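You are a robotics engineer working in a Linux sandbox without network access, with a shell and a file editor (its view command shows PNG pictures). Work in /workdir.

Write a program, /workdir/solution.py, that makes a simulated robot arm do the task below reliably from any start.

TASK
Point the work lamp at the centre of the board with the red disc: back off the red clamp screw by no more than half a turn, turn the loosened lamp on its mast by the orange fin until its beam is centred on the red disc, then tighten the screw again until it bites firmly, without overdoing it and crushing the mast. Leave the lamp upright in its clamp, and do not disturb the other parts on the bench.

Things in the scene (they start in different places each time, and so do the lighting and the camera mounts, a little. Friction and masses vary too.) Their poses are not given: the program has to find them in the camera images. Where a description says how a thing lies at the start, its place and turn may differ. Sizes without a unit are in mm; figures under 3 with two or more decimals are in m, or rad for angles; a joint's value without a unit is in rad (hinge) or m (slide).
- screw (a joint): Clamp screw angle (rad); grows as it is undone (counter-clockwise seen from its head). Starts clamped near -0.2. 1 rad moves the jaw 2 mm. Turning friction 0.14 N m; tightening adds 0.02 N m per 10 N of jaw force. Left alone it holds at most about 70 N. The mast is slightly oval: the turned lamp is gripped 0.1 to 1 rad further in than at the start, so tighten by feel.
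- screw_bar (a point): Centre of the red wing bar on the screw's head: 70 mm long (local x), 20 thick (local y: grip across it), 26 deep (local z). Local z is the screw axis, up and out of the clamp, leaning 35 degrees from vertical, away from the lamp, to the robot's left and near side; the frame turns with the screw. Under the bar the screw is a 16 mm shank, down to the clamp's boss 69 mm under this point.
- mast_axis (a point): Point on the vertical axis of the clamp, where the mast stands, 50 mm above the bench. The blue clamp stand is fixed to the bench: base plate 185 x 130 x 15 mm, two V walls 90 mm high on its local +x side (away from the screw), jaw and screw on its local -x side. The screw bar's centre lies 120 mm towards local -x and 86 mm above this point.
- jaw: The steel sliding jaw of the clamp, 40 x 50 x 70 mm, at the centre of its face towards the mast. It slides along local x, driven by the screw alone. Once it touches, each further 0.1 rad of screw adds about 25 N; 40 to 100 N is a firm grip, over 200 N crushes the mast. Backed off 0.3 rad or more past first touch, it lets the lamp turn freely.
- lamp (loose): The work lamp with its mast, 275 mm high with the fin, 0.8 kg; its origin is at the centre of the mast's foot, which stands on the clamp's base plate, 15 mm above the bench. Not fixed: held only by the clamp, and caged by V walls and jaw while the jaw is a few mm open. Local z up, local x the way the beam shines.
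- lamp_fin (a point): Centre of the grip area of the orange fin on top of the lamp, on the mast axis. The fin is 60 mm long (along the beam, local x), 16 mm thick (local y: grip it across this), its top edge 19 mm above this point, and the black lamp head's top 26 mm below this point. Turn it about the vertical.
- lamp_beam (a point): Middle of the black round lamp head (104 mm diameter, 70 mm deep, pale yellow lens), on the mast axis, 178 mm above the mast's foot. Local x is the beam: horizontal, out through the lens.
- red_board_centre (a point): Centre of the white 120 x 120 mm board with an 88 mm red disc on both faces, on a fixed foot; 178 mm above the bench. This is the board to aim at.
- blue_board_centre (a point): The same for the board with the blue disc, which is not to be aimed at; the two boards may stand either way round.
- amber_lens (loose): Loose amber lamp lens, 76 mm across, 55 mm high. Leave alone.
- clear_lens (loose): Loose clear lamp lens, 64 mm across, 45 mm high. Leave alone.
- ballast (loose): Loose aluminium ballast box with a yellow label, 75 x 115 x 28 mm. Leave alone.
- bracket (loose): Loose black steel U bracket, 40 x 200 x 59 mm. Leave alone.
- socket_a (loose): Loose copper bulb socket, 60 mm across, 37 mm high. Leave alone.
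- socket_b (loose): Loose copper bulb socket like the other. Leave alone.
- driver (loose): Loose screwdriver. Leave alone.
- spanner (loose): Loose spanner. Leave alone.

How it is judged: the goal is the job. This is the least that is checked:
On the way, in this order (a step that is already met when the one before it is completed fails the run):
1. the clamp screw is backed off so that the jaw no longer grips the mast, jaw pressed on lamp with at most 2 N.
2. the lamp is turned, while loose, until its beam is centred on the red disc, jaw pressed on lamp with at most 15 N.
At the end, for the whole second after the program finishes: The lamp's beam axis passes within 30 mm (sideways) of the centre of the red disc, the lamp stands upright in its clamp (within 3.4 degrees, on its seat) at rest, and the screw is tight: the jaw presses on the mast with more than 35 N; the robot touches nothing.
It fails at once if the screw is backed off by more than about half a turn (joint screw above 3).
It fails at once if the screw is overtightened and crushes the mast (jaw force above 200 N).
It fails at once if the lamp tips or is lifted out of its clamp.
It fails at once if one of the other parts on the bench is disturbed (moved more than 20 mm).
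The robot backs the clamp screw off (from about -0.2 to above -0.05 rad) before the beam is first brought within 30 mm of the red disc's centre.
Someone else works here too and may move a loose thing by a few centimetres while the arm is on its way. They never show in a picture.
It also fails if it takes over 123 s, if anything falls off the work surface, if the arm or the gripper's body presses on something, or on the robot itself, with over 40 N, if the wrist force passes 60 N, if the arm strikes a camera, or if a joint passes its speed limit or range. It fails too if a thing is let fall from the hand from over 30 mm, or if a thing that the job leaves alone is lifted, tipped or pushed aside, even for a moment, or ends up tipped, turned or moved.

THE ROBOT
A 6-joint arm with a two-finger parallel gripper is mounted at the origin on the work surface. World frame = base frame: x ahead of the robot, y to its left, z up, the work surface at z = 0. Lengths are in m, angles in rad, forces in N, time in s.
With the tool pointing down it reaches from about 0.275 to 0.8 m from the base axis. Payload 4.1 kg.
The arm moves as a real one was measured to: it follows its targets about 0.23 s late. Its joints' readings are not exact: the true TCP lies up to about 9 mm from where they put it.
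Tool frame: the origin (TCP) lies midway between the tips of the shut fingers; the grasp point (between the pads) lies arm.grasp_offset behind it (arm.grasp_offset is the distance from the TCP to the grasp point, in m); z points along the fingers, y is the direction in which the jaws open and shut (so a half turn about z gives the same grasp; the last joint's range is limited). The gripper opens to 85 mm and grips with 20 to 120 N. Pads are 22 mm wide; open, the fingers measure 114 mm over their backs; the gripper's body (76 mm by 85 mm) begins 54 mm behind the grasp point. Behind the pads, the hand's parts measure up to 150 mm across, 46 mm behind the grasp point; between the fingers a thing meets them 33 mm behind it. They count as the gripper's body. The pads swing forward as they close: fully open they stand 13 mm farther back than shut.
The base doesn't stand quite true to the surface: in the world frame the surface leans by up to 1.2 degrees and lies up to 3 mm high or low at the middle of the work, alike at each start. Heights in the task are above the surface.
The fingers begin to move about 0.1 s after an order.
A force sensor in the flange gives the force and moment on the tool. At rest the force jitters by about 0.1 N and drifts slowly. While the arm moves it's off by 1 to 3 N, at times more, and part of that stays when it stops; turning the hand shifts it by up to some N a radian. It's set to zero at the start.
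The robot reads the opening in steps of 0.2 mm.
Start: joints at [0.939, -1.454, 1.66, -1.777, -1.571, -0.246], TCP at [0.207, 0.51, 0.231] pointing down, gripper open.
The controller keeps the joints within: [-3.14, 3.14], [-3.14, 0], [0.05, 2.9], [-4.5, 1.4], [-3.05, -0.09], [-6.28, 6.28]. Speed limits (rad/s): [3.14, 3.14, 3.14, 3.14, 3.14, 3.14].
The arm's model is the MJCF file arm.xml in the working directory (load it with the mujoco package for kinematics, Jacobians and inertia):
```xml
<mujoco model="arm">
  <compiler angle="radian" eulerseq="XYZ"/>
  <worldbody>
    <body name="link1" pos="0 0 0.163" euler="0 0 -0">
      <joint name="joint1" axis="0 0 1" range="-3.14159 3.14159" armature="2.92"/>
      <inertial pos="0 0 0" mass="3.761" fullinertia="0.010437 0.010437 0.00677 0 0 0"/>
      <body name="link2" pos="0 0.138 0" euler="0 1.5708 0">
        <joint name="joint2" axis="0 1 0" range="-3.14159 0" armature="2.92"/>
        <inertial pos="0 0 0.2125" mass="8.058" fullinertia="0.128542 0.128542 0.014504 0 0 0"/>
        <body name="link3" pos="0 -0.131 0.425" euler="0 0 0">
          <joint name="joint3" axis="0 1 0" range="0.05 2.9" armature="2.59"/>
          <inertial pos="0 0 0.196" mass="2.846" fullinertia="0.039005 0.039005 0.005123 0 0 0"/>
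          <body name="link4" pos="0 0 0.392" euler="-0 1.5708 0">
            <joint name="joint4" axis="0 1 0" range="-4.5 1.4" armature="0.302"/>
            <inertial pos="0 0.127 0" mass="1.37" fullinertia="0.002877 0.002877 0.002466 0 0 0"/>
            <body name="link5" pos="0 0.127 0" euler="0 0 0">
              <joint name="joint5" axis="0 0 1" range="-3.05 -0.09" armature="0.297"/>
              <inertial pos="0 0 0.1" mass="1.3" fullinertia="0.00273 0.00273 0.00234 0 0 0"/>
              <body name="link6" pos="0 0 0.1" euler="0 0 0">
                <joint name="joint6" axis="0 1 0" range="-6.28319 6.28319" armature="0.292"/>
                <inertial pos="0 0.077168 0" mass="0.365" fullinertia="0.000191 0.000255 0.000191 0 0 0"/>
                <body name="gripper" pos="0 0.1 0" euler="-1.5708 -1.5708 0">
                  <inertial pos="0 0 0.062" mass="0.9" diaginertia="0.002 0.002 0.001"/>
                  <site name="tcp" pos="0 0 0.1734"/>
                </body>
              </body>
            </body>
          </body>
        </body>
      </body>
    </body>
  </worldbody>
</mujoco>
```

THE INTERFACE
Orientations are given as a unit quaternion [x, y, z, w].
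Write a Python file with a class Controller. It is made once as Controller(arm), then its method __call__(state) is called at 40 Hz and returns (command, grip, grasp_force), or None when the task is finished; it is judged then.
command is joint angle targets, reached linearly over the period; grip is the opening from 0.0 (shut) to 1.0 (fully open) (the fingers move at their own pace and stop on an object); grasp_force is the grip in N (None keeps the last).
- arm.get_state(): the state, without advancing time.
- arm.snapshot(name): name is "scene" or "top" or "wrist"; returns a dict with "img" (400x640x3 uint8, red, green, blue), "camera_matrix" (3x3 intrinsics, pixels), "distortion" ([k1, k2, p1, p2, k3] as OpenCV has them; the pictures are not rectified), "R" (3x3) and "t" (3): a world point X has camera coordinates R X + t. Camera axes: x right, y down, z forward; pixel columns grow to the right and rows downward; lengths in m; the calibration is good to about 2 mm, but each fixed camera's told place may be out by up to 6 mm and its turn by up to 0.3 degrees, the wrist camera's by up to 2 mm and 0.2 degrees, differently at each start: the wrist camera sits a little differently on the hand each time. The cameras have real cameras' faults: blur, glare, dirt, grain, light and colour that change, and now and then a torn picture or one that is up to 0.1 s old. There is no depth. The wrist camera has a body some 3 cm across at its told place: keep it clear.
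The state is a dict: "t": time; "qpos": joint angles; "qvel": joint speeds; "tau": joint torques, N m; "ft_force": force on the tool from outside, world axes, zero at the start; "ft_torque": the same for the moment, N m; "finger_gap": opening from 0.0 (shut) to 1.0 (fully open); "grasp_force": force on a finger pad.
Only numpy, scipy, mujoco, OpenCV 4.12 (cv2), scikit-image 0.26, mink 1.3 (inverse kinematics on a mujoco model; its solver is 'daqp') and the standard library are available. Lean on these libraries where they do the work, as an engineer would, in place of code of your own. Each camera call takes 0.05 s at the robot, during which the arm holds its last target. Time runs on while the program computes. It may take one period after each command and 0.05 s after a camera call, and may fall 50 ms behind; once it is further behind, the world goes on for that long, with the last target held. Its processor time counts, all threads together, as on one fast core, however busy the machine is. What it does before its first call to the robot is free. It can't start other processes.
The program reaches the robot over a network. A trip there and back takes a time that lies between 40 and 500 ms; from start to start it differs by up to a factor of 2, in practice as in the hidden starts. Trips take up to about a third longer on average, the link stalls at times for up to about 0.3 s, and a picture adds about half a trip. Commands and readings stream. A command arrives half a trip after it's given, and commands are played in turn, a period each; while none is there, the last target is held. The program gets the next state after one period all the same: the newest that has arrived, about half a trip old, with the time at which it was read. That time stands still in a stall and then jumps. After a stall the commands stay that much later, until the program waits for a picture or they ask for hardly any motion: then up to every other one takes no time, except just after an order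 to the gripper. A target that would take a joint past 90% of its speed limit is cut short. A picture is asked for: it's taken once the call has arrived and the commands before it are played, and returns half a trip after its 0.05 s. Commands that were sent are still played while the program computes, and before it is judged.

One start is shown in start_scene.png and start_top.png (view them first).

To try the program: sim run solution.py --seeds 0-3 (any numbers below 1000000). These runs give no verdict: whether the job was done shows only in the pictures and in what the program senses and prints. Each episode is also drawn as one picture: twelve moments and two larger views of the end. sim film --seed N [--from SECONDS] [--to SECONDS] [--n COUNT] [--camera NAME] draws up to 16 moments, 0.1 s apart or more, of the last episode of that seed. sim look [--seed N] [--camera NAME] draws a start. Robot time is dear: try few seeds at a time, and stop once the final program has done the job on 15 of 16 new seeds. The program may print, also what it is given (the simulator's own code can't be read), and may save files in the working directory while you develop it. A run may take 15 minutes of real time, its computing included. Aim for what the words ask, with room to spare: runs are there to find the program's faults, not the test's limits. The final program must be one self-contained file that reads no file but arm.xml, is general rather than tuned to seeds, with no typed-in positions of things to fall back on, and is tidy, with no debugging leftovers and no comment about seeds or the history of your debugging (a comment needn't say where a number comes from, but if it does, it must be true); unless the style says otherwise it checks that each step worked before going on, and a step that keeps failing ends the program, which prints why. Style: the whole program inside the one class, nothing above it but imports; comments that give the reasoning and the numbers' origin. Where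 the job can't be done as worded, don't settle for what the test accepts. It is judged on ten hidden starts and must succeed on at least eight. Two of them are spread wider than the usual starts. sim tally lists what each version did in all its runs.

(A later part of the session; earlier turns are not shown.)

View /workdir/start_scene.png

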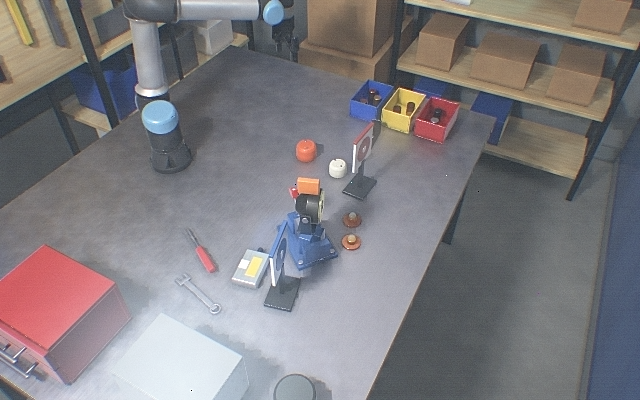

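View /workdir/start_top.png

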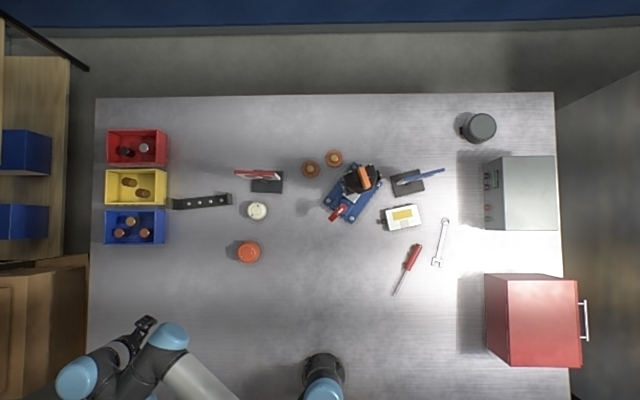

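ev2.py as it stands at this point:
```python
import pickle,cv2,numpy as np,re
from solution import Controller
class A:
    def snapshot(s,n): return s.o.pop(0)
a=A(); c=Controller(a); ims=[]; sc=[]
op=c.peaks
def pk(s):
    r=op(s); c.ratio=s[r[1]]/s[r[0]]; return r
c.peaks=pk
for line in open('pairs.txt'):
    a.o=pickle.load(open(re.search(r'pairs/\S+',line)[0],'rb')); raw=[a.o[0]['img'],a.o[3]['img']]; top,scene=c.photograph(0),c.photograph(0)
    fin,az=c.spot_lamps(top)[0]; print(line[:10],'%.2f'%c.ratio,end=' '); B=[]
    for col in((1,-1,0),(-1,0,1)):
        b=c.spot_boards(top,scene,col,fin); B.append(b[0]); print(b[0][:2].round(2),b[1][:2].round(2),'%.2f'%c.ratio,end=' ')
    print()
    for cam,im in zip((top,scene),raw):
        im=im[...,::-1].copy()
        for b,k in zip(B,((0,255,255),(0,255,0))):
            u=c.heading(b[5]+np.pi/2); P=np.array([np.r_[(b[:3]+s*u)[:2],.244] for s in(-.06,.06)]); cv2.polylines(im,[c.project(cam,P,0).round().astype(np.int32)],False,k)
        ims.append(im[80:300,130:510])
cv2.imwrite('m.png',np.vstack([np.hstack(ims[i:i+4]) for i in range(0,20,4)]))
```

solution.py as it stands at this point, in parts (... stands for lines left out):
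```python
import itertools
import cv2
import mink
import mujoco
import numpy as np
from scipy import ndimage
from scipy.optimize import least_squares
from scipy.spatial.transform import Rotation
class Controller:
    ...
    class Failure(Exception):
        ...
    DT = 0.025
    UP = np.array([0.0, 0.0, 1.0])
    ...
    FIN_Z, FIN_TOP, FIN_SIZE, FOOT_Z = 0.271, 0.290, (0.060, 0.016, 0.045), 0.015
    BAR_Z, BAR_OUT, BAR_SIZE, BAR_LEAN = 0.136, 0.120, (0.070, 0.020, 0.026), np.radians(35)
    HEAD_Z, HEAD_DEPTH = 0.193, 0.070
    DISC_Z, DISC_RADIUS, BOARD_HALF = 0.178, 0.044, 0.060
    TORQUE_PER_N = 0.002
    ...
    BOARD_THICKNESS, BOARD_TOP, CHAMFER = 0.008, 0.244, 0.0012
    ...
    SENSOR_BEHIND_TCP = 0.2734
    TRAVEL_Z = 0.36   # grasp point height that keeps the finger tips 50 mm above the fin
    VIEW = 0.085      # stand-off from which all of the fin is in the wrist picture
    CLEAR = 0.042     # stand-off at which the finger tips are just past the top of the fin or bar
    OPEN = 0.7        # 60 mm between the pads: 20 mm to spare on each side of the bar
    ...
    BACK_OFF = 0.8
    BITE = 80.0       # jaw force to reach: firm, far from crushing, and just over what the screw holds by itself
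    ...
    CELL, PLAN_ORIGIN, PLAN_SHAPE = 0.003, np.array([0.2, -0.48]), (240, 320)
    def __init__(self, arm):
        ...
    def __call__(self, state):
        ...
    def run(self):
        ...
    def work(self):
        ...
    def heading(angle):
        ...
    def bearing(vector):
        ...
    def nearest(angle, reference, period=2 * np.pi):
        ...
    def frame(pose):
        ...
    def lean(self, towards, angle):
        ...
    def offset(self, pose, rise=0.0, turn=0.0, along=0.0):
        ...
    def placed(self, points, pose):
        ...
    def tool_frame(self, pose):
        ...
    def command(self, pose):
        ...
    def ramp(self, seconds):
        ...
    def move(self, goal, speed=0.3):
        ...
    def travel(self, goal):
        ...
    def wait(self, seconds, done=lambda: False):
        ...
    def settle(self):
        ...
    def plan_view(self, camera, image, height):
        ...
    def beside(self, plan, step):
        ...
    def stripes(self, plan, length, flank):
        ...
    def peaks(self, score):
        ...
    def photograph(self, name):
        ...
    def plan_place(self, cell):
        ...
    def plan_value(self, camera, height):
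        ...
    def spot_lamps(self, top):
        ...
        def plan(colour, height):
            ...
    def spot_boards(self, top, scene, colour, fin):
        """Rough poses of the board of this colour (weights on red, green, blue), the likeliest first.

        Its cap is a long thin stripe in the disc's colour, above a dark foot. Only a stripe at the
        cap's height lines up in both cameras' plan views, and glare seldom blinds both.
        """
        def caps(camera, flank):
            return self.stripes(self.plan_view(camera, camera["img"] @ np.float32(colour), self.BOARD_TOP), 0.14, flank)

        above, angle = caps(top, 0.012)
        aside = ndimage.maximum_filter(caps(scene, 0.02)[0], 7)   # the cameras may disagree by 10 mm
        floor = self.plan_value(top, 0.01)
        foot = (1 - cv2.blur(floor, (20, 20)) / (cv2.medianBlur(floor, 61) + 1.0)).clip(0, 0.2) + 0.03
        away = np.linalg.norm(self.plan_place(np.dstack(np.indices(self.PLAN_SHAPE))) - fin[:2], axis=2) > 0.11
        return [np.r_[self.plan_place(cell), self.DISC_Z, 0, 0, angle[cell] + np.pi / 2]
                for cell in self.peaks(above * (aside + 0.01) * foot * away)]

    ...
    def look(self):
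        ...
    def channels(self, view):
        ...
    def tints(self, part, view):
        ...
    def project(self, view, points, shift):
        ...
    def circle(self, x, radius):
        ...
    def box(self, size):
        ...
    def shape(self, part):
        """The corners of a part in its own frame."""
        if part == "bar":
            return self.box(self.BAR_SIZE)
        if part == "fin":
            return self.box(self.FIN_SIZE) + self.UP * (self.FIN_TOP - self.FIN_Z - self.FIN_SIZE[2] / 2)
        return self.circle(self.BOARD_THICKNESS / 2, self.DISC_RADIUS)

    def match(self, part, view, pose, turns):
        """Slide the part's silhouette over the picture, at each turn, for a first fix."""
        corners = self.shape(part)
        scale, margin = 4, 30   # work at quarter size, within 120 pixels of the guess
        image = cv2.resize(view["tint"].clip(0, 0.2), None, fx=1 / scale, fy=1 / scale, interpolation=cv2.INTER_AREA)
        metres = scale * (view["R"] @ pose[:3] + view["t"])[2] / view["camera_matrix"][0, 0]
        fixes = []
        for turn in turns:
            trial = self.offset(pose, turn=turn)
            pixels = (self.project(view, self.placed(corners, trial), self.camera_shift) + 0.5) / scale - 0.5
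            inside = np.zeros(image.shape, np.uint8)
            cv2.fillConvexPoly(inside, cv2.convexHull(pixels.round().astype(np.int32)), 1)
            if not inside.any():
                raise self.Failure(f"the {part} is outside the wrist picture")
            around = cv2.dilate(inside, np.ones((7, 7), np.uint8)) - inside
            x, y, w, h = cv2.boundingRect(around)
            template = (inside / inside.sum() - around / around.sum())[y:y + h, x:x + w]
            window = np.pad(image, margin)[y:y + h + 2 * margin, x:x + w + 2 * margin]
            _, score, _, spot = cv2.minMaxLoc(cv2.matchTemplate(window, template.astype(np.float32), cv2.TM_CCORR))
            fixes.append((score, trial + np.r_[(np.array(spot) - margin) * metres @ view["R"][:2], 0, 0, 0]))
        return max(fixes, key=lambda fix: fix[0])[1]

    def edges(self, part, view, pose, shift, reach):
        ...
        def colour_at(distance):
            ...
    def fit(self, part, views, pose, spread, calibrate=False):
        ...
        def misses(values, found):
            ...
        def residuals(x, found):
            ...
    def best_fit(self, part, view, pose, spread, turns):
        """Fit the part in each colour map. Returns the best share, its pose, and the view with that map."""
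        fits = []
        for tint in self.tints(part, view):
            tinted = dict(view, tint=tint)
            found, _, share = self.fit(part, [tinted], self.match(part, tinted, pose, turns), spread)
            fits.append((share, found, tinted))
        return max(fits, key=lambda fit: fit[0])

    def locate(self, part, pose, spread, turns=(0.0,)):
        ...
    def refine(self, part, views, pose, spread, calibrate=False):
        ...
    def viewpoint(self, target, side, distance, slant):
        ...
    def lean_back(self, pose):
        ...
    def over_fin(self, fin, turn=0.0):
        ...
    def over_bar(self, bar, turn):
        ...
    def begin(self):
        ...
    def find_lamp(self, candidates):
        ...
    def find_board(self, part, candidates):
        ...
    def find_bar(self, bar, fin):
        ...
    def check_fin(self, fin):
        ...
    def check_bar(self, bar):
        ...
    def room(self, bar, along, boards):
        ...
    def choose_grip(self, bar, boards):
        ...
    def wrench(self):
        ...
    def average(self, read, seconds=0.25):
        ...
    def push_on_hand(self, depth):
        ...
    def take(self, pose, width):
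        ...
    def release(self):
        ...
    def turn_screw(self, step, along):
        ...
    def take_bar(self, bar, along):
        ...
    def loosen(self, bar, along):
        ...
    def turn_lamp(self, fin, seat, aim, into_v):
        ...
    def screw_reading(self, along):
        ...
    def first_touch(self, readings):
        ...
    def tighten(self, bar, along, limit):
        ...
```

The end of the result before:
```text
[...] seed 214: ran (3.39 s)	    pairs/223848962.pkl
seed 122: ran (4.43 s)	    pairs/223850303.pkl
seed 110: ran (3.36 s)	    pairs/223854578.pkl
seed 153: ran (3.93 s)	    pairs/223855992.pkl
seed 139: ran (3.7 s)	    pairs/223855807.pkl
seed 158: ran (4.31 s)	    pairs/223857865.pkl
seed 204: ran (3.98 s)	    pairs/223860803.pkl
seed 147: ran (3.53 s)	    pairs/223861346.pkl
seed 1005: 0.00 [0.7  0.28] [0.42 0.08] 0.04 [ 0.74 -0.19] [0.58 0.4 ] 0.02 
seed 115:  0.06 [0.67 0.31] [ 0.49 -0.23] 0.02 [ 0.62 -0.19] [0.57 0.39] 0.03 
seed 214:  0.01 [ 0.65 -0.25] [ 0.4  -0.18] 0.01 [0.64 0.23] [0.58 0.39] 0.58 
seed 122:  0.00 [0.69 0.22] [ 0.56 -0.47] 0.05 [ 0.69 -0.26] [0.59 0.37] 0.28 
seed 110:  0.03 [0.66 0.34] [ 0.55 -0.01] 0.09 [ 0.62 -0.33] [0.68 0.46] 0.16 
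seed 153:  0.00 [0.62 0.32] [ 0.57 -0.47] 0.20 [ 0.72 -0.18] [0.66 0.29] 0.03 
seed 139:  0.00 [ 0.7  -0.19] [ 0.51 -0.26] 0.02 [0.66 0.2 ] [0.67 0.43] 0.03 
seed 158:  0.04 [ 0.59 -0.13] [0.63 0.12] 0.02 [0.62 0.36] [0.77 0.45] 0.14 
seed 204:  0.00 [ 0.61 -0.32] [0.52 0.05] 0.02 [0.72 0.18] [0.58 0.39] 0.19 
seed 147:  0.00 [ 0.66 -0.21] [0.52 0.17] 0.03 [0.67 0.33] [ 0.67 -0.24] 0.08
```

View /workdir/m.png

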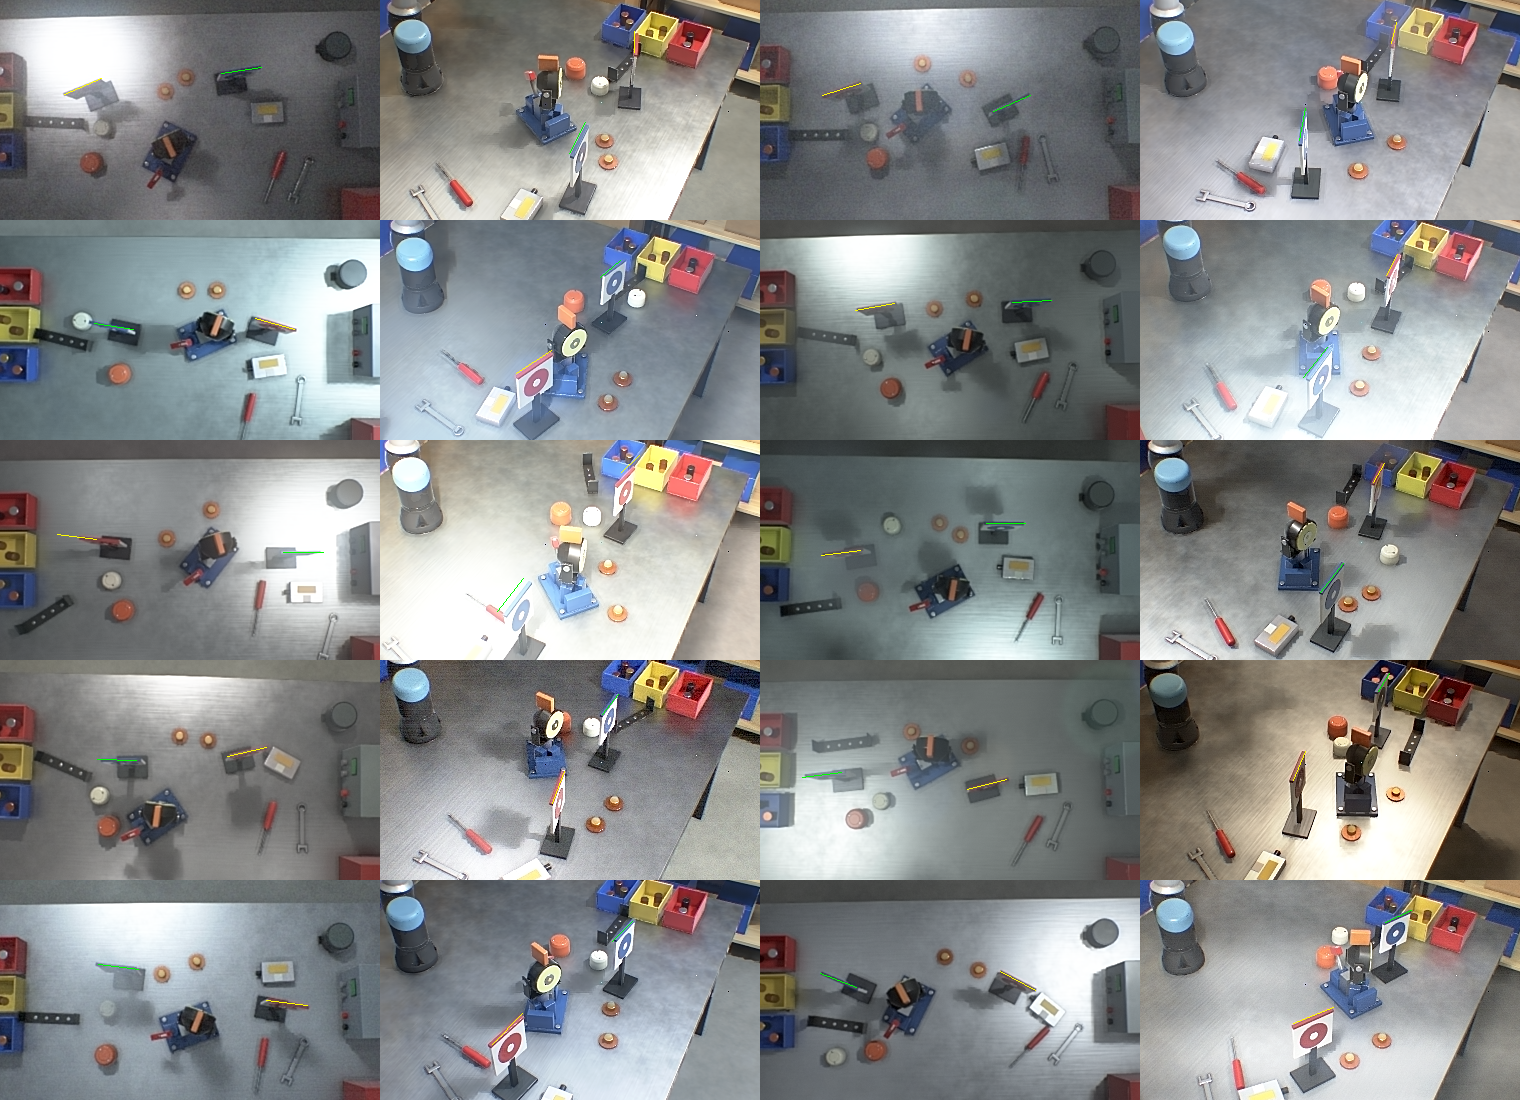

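```bash
cd /workdir; python - <<'E'
s=open('solution.py').read()
def rep(a,b):
    global s
    assert a in s,a
    s=s.replace(a,b)
rep('''    def match(self, part, view, pose, turns):
        """Slide the part's silhouette over the picture, at each turn, for a first fix."""''','''    def match(self, part, view, pose, turns, reach):
        """Slide the part's silhouette up to `reach` over the picture, at each turn, for a first fix."""''')
rep("        scale, margin = 4, 30   # work at quarter size, within 120 pixels of the guess\n","        scale = 4   # work at quarter size\n")
rep("        fixes = []\n","        margin, fixes = int(reach / metres), []\n")
rep("            found, _, share = self.fit(part, [tinted], self.match(part, tinted, pose, turns), spread)\n","            rough = self.match(part, tinted, pose, turns, reach=0.005 + 3 * spread[0])\n            found, _, share = self.fit(part, [tinted], rough, spread)\n")
rep("above * (aside + 0.01) * foot * away","above * np.sqrt(aside + 0.002) * foot * away")
open('solution.py','w').write(s)
E
python ev2.py; python ev.py; awk 'length>120' solution.py; sim run solution.py --seeds 1005,110,1002
```

```text
seed 1005: 0.00 [0.7  0.28] [0.42 0.08] 0.17 [ 0.74 -0.19] [0.58 0.4 ] 0.02 
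seed 115:  0.06 [0.67 0.31] [ 0.49 -0.23] 0.07 [ 0.62 -0.19] [0.57 0.44] 0.04 
seed 214:  0.01 [ 0.65 -0.25] [ 0.4  -0.18] 0.05 [0.64 0.26] [0.58 0.39] 0.35 
seed 122:  0.00 [0.69 0.22] [0.52 0.04] 0.15 [ 0.69 -0.25] [0.59 0.37] 0.13 
seed 110:  0.03 [0.66 0.31] [ 0.55 -0.01] 0.16 [ 0.62 -0.33] [0.68 0.47] 0.12 
seed 153:  0.00 [0.62 0.32] [0.46 0.08] 0.24 [ 0.72 -0.18] [0.66 0.29] 0.02 
seed 139:  0.00 [ 0.7  -0.19] [ 0.51 -0.26] 0.07 [0.66 0.19] [0.67 0.43] 0.04 
seed 158:  0.04 [ 0.59 -0.13] [0.63 0.12] 0.04 [0.62 0.35] [0.77 0.45] 0.11 
seed 204:  0.00 [ 0.61 -0.32] [0.52 0.05] 0.06 [0.72 0.18] [0.58 0.39] 0.17 
seed 147:  0.00 [ 0.66 -0.21] [0.52 0.17] 0.12 [0.67 0.33] [ 0.65 -0.27] 0.09 
fin 104 share [0.72 0.73 0.84 0.85 0.88] 0.97 xy [3.53 3.58 3.77 4.21] 1.31 z [4.33 4.6  4.84] yaw [12.02 12.39 14.56] [2236527 2236527 2232608] multi 0.8082778432257066
bar 69 share [0.73 0.79 0.81 0.82 0.83] 0.97 xy [0.6  0.62 0.73 0.75] 0.27 z [2.55 2.61 2.98] yaw [6.03 7.55 9.24] [2227601 2228862 2233610] multi 0.9073273644128846
disc 28 share [0.9 1.  1.  1.  1. ] 1.0 xy [3.58 3.7  3.84 4.23] 2.55 z [3.77 3.99 4.  ] yaw [5.05 5.22 5.28] [2234572 2227601 2228604] multi 0.9479166666666667
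seed 1005: ran (72.92 s, 0.69 s of it while the program computed)
  peaks (forces smoothed over 0.04 s; joint_speed as a share of its limit): {'wrist_N': 7.77, 'joint_speed': 0.66}
  printed:
    Done: beam 0.3 mm from the disc's centre, jaw force about 64 N
seed 110: ran (77.38 s, 0.61 s of it while the program computed)
  peaks (forces smoothed over 0.04 s; joint_speed as a share of its limit): {'wrist_N': 7.37, 'joint_speed': 0.66}
  printed:
    Done: beam 2.6 mm from the disc's centre, jaw force about 69 N
seed 1002: ran (84.65 s, 0.72 s of it while the program computed)
  peaks (forces smoothed over 0.04 s; joint_speed as a share of its limit): {'wrist_N': 10.27, 'joint_speed': 0.72}
  printed:
    Done: beam 0.6 mm from the disc's centre, jaw force about 64 N
seed 110 drawn, picture: /workdir/pics/film_46_110.png
seed 1002 drawn, picture: /workdir/pics/film_46_1002.png
seed 1005 drawn, picture: /workdir/pics/film_46_1005.png
3 run
```

```bash
cd /workdir; sim run solution.py --seeds 2000-2003 | grep -v drawn; sim run solution.py --seeds 2004-2007 | grep -v drawn
```

```text
seed 2000: ran (77.83 s, 0.7 s of it while the program computed)
  peaks (forces smoothed over 0.04 s; joint_speed as a share of its limit): {'wrist_N': 6.89, 'joint_speed': 0.73}
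  printed:
    Done: beam 1.8 mm from the disc's centre, jaw force about 74 N
seed 2001: ran (88.31 s, 0.72 s of it while the program computed)
  peaks (forces smoothed over 0.04 s; joint_speed as a share of its limit): {'wrist_N': 9.2, 'joint_speed': 0.6}
  printed:
    No blue disc at [0.49 0.06]: the blue disc's outline was not found in the wrist picture
    Done: beam 1.9 mm from the disc's centre, jaw force about 62 N
seed 2002: ran (77.9 s, 0.69 s of it while the program computed)
  peaks (forces smoothed over 0.04 s; joint_speed as a share of its limit): {'wrist_N': 11.36, 'joint_speed': 0.67}
  printed:
    Done: beam 1.5 mm from the disc's centre, jaw force about 65 N
seed 2003: ran (79.28 s, 0.68 s of it while the program computed)
  peaks (forces smoothed over 0.04 s; joint_speed as a share of its limit): {'wrist_N': 8.13, 'joint_speed': 0.73}
  printed:
    Done: beam 1.0 mm from the disc's centre, jaw force about 60 N
4 run
seed 2004: ran (79.63 s, 0.65 s of it while the program computed)
  peaks (forces smoothed over 0.04 s; joint_speed as a share of its limit): {'wrist_N': 7.6, 'joint_speed': 0.6}
  printed:
    Done: beam 0.7 mm from the disc's centre, jaw force about 66 N
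seed 2005: ran (76.82 s, 0.71 s of it while the program computed)
  peaks (forces smoothed over 0.04 s; joint_speed as a share of its limit): {'wrist_N': 8.02, 'joint_speed': 0.68}
  printed:
    Done: beam 2.3 mm from the disc's centre, jaw force about 64 N
seed 2006: ran (78.83 s, 0.72 s of it while the program computed)
  peaks (forces smoothed over 0.04 s; joint_speed as a share of its limit): {'wrist_N': 7.88, 'joint_speed': 0.73}
  printed:
    Done: beam 1.8 mm from the disc's centre, jaw force about 60 N
seed 2007: ran (82.82 s, 0.65 s of it while the program computed)
  peaks (forces smoothed over 0.04 s; joint_speed as a share of its limit): {'wrist_N': 7.96, 'joint_speed': 0.67}
  printed:
    Done: beam 3.6 mm from the disc's centre, jaw force about 64 N
4 run
```

```bash
cd /workdir; sim run solution.py --seeds 2008-2011 | grep -v drawn; sim run solution.py --seeds 2012-2015 | grep -v drawn; ls -t pics | head -16 | tr '\n' ' '; sim tally solution.py | tail -20; python - <<'E'
import cv2,glob,numpy as np
ims=[]
for s in range(2000,2016):
    im=cv2.imread(glob.glob(f'pics/film_*_{s}.png')[0]); e=im[675:,600:][100:330,110:510].copy(); cv2.putText(e,str(s),(3,15),0,.5,(0,255,255)); ims.append(e)
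cv2.imwrite('m.png',np.vstack([np.hstack(ims[i:i+4]) for i in range(0,16,4)]))
E
```

View /workdir/m.png

```text
seed 2008: ran (67.99 s, 0.65 s of it while the program computed)
  peaks (forces smoothed over 0.04 s; joint_speed as a share of its limit): {'wrist_N': 8.94, 'joint_speed': 0.73}
  printed:
    Done: beam 0.0 mm from the disc's centre, jaw force about 60 N
seed 2009: ran (85.43 s, 0.69 s of it while the program computed)
  peaks (forces smoothed over 0.04 s; joint_speed as a share of its limit): {'wrist_N': 15.29, 'joint_speed': 0.73}
  printed:
    Done: beam 3.5 mm from the disc's centre, jaw force about 55 N
seed 2010: ran (82.4 s, 0.71 s of it while the program computed)
  peaks (forces smoothed over 0.04 s; joint_speed as a share of its limit): {'wrist_N': 8.61, 'joint_speed': 0.7}
  printed:
    No blue disc at [0.55 0.08]: the blue disc's outline was not found in the wrist picture
    Done: beam 2.6 mm from the disc's centre, jaw force about 65 N
seed 2011: ran (83.94 s, 0.71 s of it while the program computed)
  peaks (forces smoothed over 0.04 s; joint_speed as a share of its limit): {'wrist_N': 7.25, 'joint_speed': 0.72}
  printed:
    Done: beam 2.9 mm from the disc's centre, jaw force about 76 N
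4 run
seed 2012: ran (72.46 s, 0.66 s of it while the program computed)
  peaks (forces smoothed over 0.04 s; joint_speed as a share of its limit): {'wrist_N': 7.24, 'joint_speed': 0.72}
  printed:
    Done: beam 1.3 mm from the disc's centre, jaw force about 60 N
seed 2013: ran (81.31 s, 0.68 s of it while the program computed)
  peaks (forces smoothed over 0.04 s; joint_speed as a share of its limit): {'wrist_N': 7.92, 'joint_speed': 0.72}
  printed:
    Done: beam 1.2 mm from the disc's centre, jaw force about 63 N
seed 2014: ran (76.28 s, 0.67 s of it while the program computed)
  peaks (forces smoothed over 0.04 s; joint_speed as a share of its limit): {'wrist_N': 13.26, 'joint_speed': 0.7}
  printed:
    Done: beam 1.7 mm from the disc's centre, jaw force about 65 N
seed 2015: ran (74.63 s, 0.71 s of it while the program computed)
  peaks (forces smoothed over 0.04 s; joint_speed as a share of its limit): {'wrist_N': 8.08, 'joint_speed': 0.71}
  printed:
    Done: beam 4.1 mm from the disc's centre, jaw force about 69 N
4 run
film_62_2015.png film_62_2014.png film_62_2013.png film_62_2012.png film_58_2011.png film_58_2010.png film_58_2009.png film_58_2008.png film_54_2007.png film_54_2006.png film_54_2005.png film_54_2004.png film_50_2003.png film_50_2002.png film_50_2001.png film_50_2000.png versions 1-2: 2 runs
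version 3, dev.py: 1 runs, on seeds 4; peak wrist force 27 N, highest fall 0 mm, largest shift of a thing to be left alone 0 mm
version 4, dev.py: 1 runs, on seeds 4; peak wrist force 24 N, highest fall 0 mm, largest shift of a thing to be left alone 0 mm
version 5, dev.py: 4 runs, on seeds 105,115,119,145; peak wrist force 26 N, highest fall 0 mm, largest shift of a thing to be left alone 0 mm
version 6, dev.py: 3 runs, on seeds 105,115,119; peak wrist force 19 N, highest fall 0 mm, largest shift of a thing to be left alone 0 mm
version 7, dev.py: 4 runs, on seeds 129,138,167,201; peak wrist force 21 N, highest fall 0 mm, largest shift of a thing to be left alone 0 mm
version 8, rig.py: 1 runs, on seeds 169; peak wrist force 14 N, highest fall 0 mm, largest shift of a thing to be left alone 0 mm
version 9, dev.py: 4 runs, on seeds 125,154,167,175; peak wrist force 20 N, highest fall 0 mm, largest shift of a thing to be left alone 0 mm
version 10, solution.py: 8 runs, on seeds 1000-1007; peak wrist force 28 N, highest fall 0 mm, largest shift of a thing to be left alone 0 mm
version 11, dev.py: 2 runs, on seeds 1005-1006; peak wrist force 16 N, highest fall 0 mm, largest shift of a thing to be left alone 0 mm
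version 12, dev.py: 3 runs, on seeds 1002,1005-1006; peak wrist force 28 N, highest fall 0 mm, largest shift of a thing to be left alone 0 mm
version 13, p2.py: 10 runs, on seeds 110,115,122,139,147,153,158,204,214,1005; peak wrist force 0 N, highest fall 0 mm, largest shift of a thing to be left alone 0 mm
version 14, solution.py as it stands: 19 runs, on seeds 110,1002,1005,2000-2015; peak wrist force 15 N, highest fall 0 mm, largest shift of a thing to be left alone 0 mm
```

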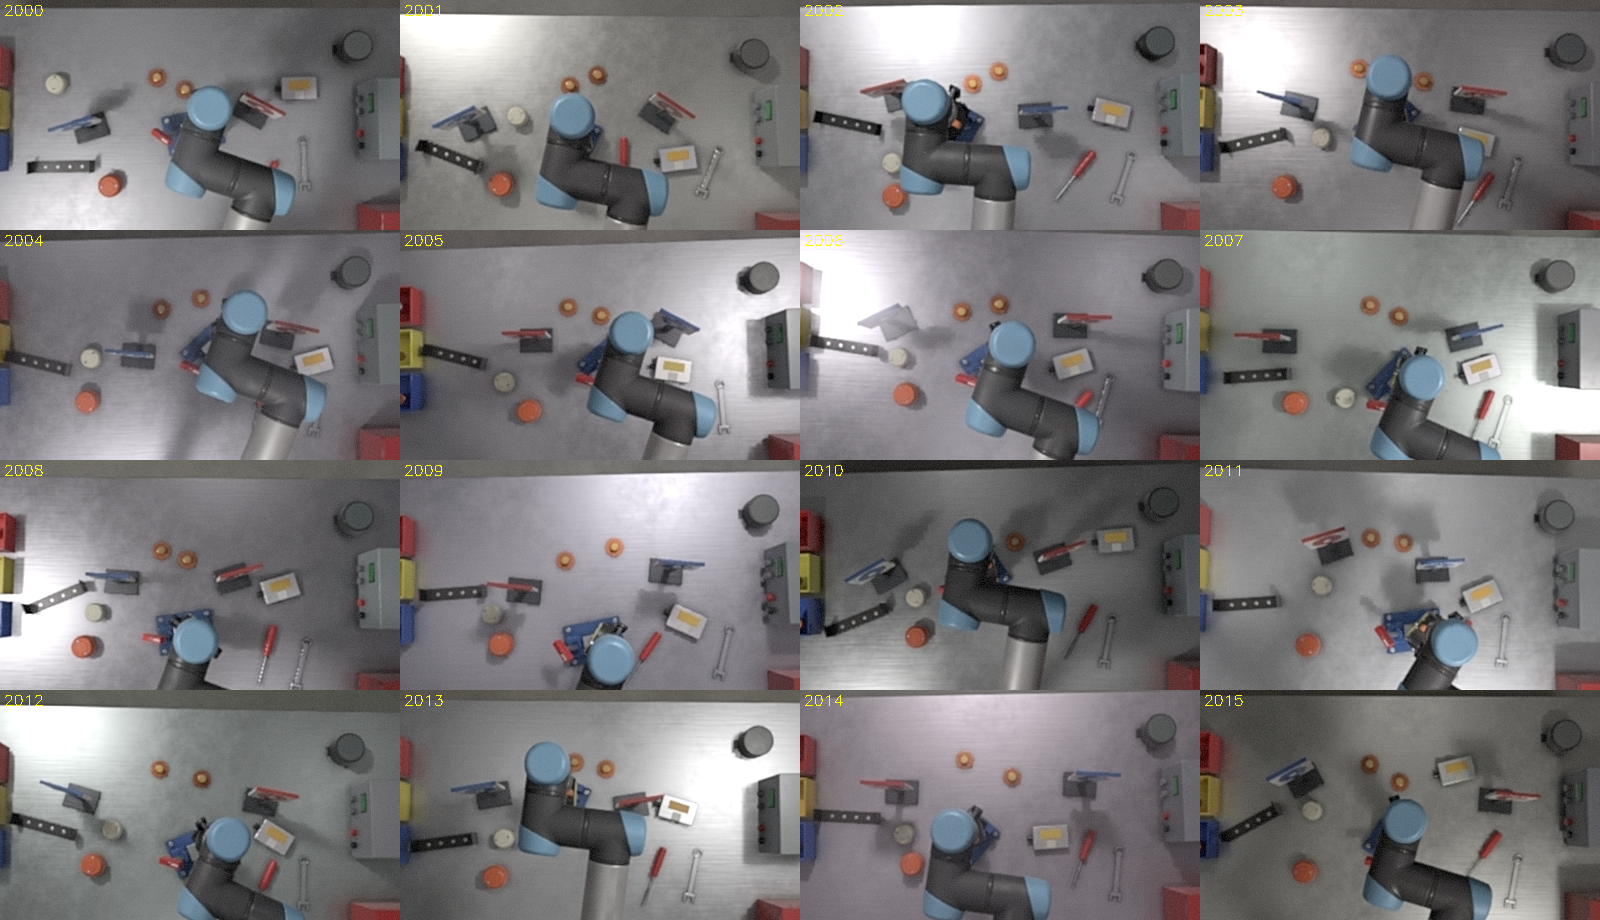

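```bash
cd /workdir; for p in "2000 70" "2001 81" "2006 71" "2008 61" "2009 77" "2015 67"; do set -- $p; sim film --seed $1 --from $2 --to $(($2+1)) --n 1 --camera top; done | sed 's/picture: //' > f.txt; python - <<'E'
import cv2,numpy as np
ims=[cv2.imread(f.strip()) for f in open('f.txt')]; print([i.shape for i in ims])
out=[]
for i in ims:
    h,w=i.shape[:2]; w=min(w,int(h*1.6)); out.append(cv2.resize(i[int(.25*h):int(.75*h),int(.25*w):int(.78*w)],(680,400),interpolation=cv2.INTER_CUBIC))
cv2.imwrite('m.png',np.vstack([np.hstack(out[i:i+3]) for i in (0,3)]))
E
grep -n -i -E 'seed|DBG|open\(' solution.py; wc -l solution.py
```

View /workdir/m.png

```text
[(450, 1200, 3), (450, 1200, 3), (450, 1200, 3), (450, 1200, 3), (450, 1200, 3), (450, 1200, 3)]
750 solution.py
```

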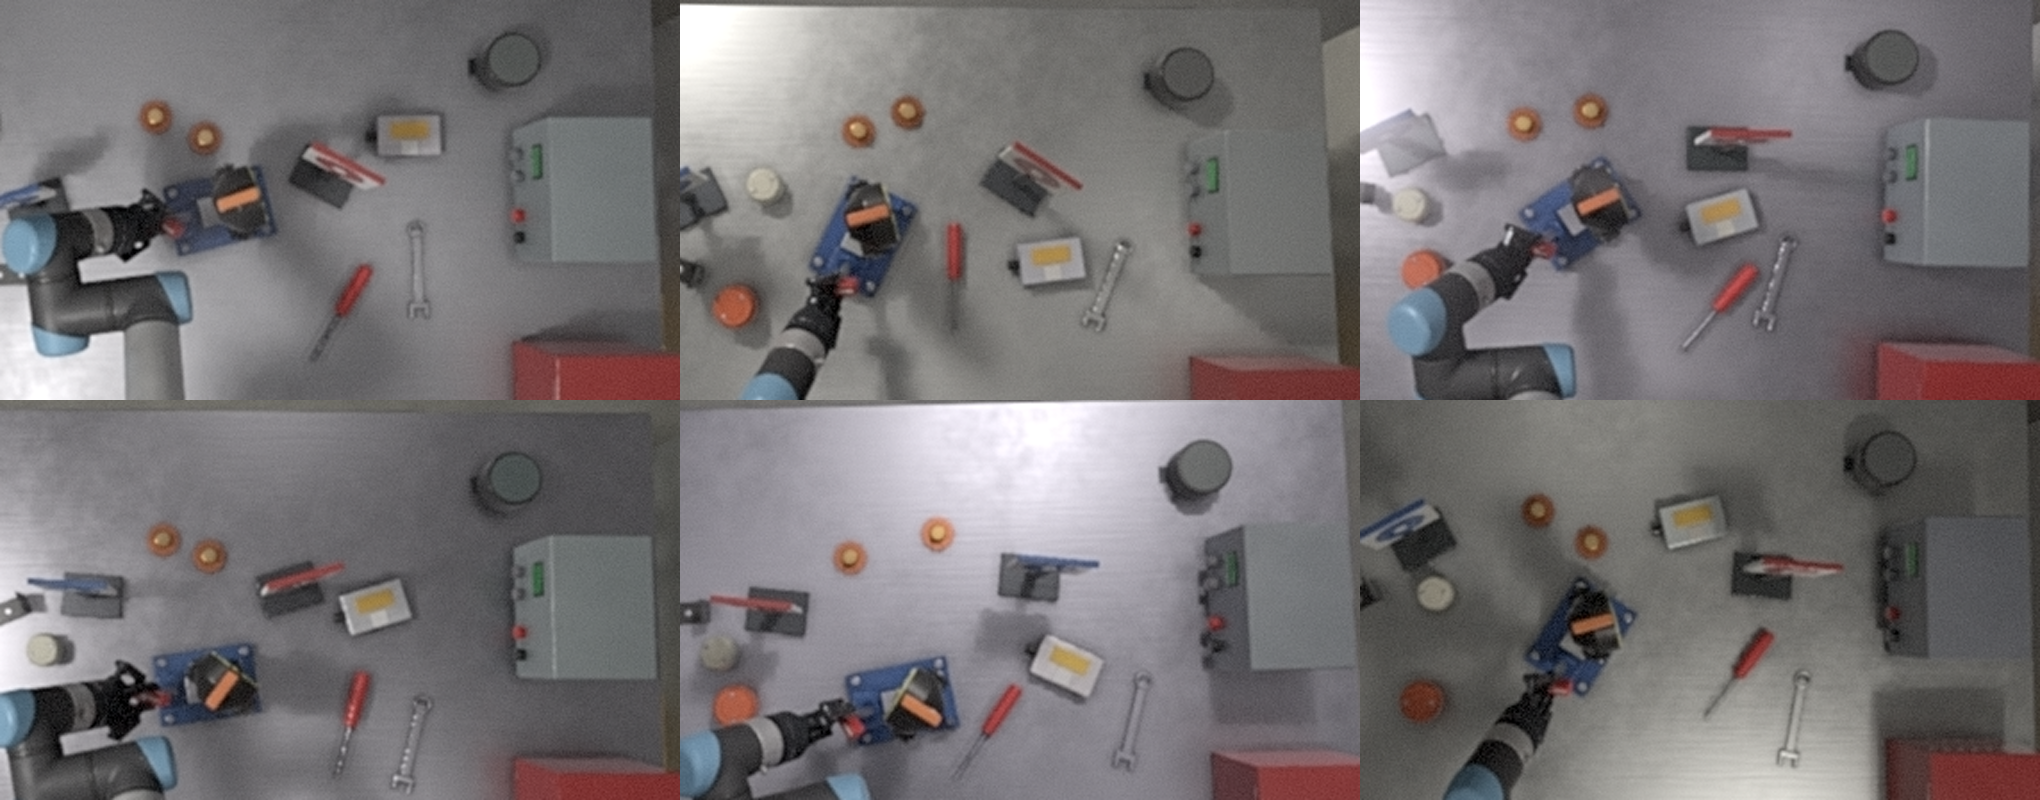

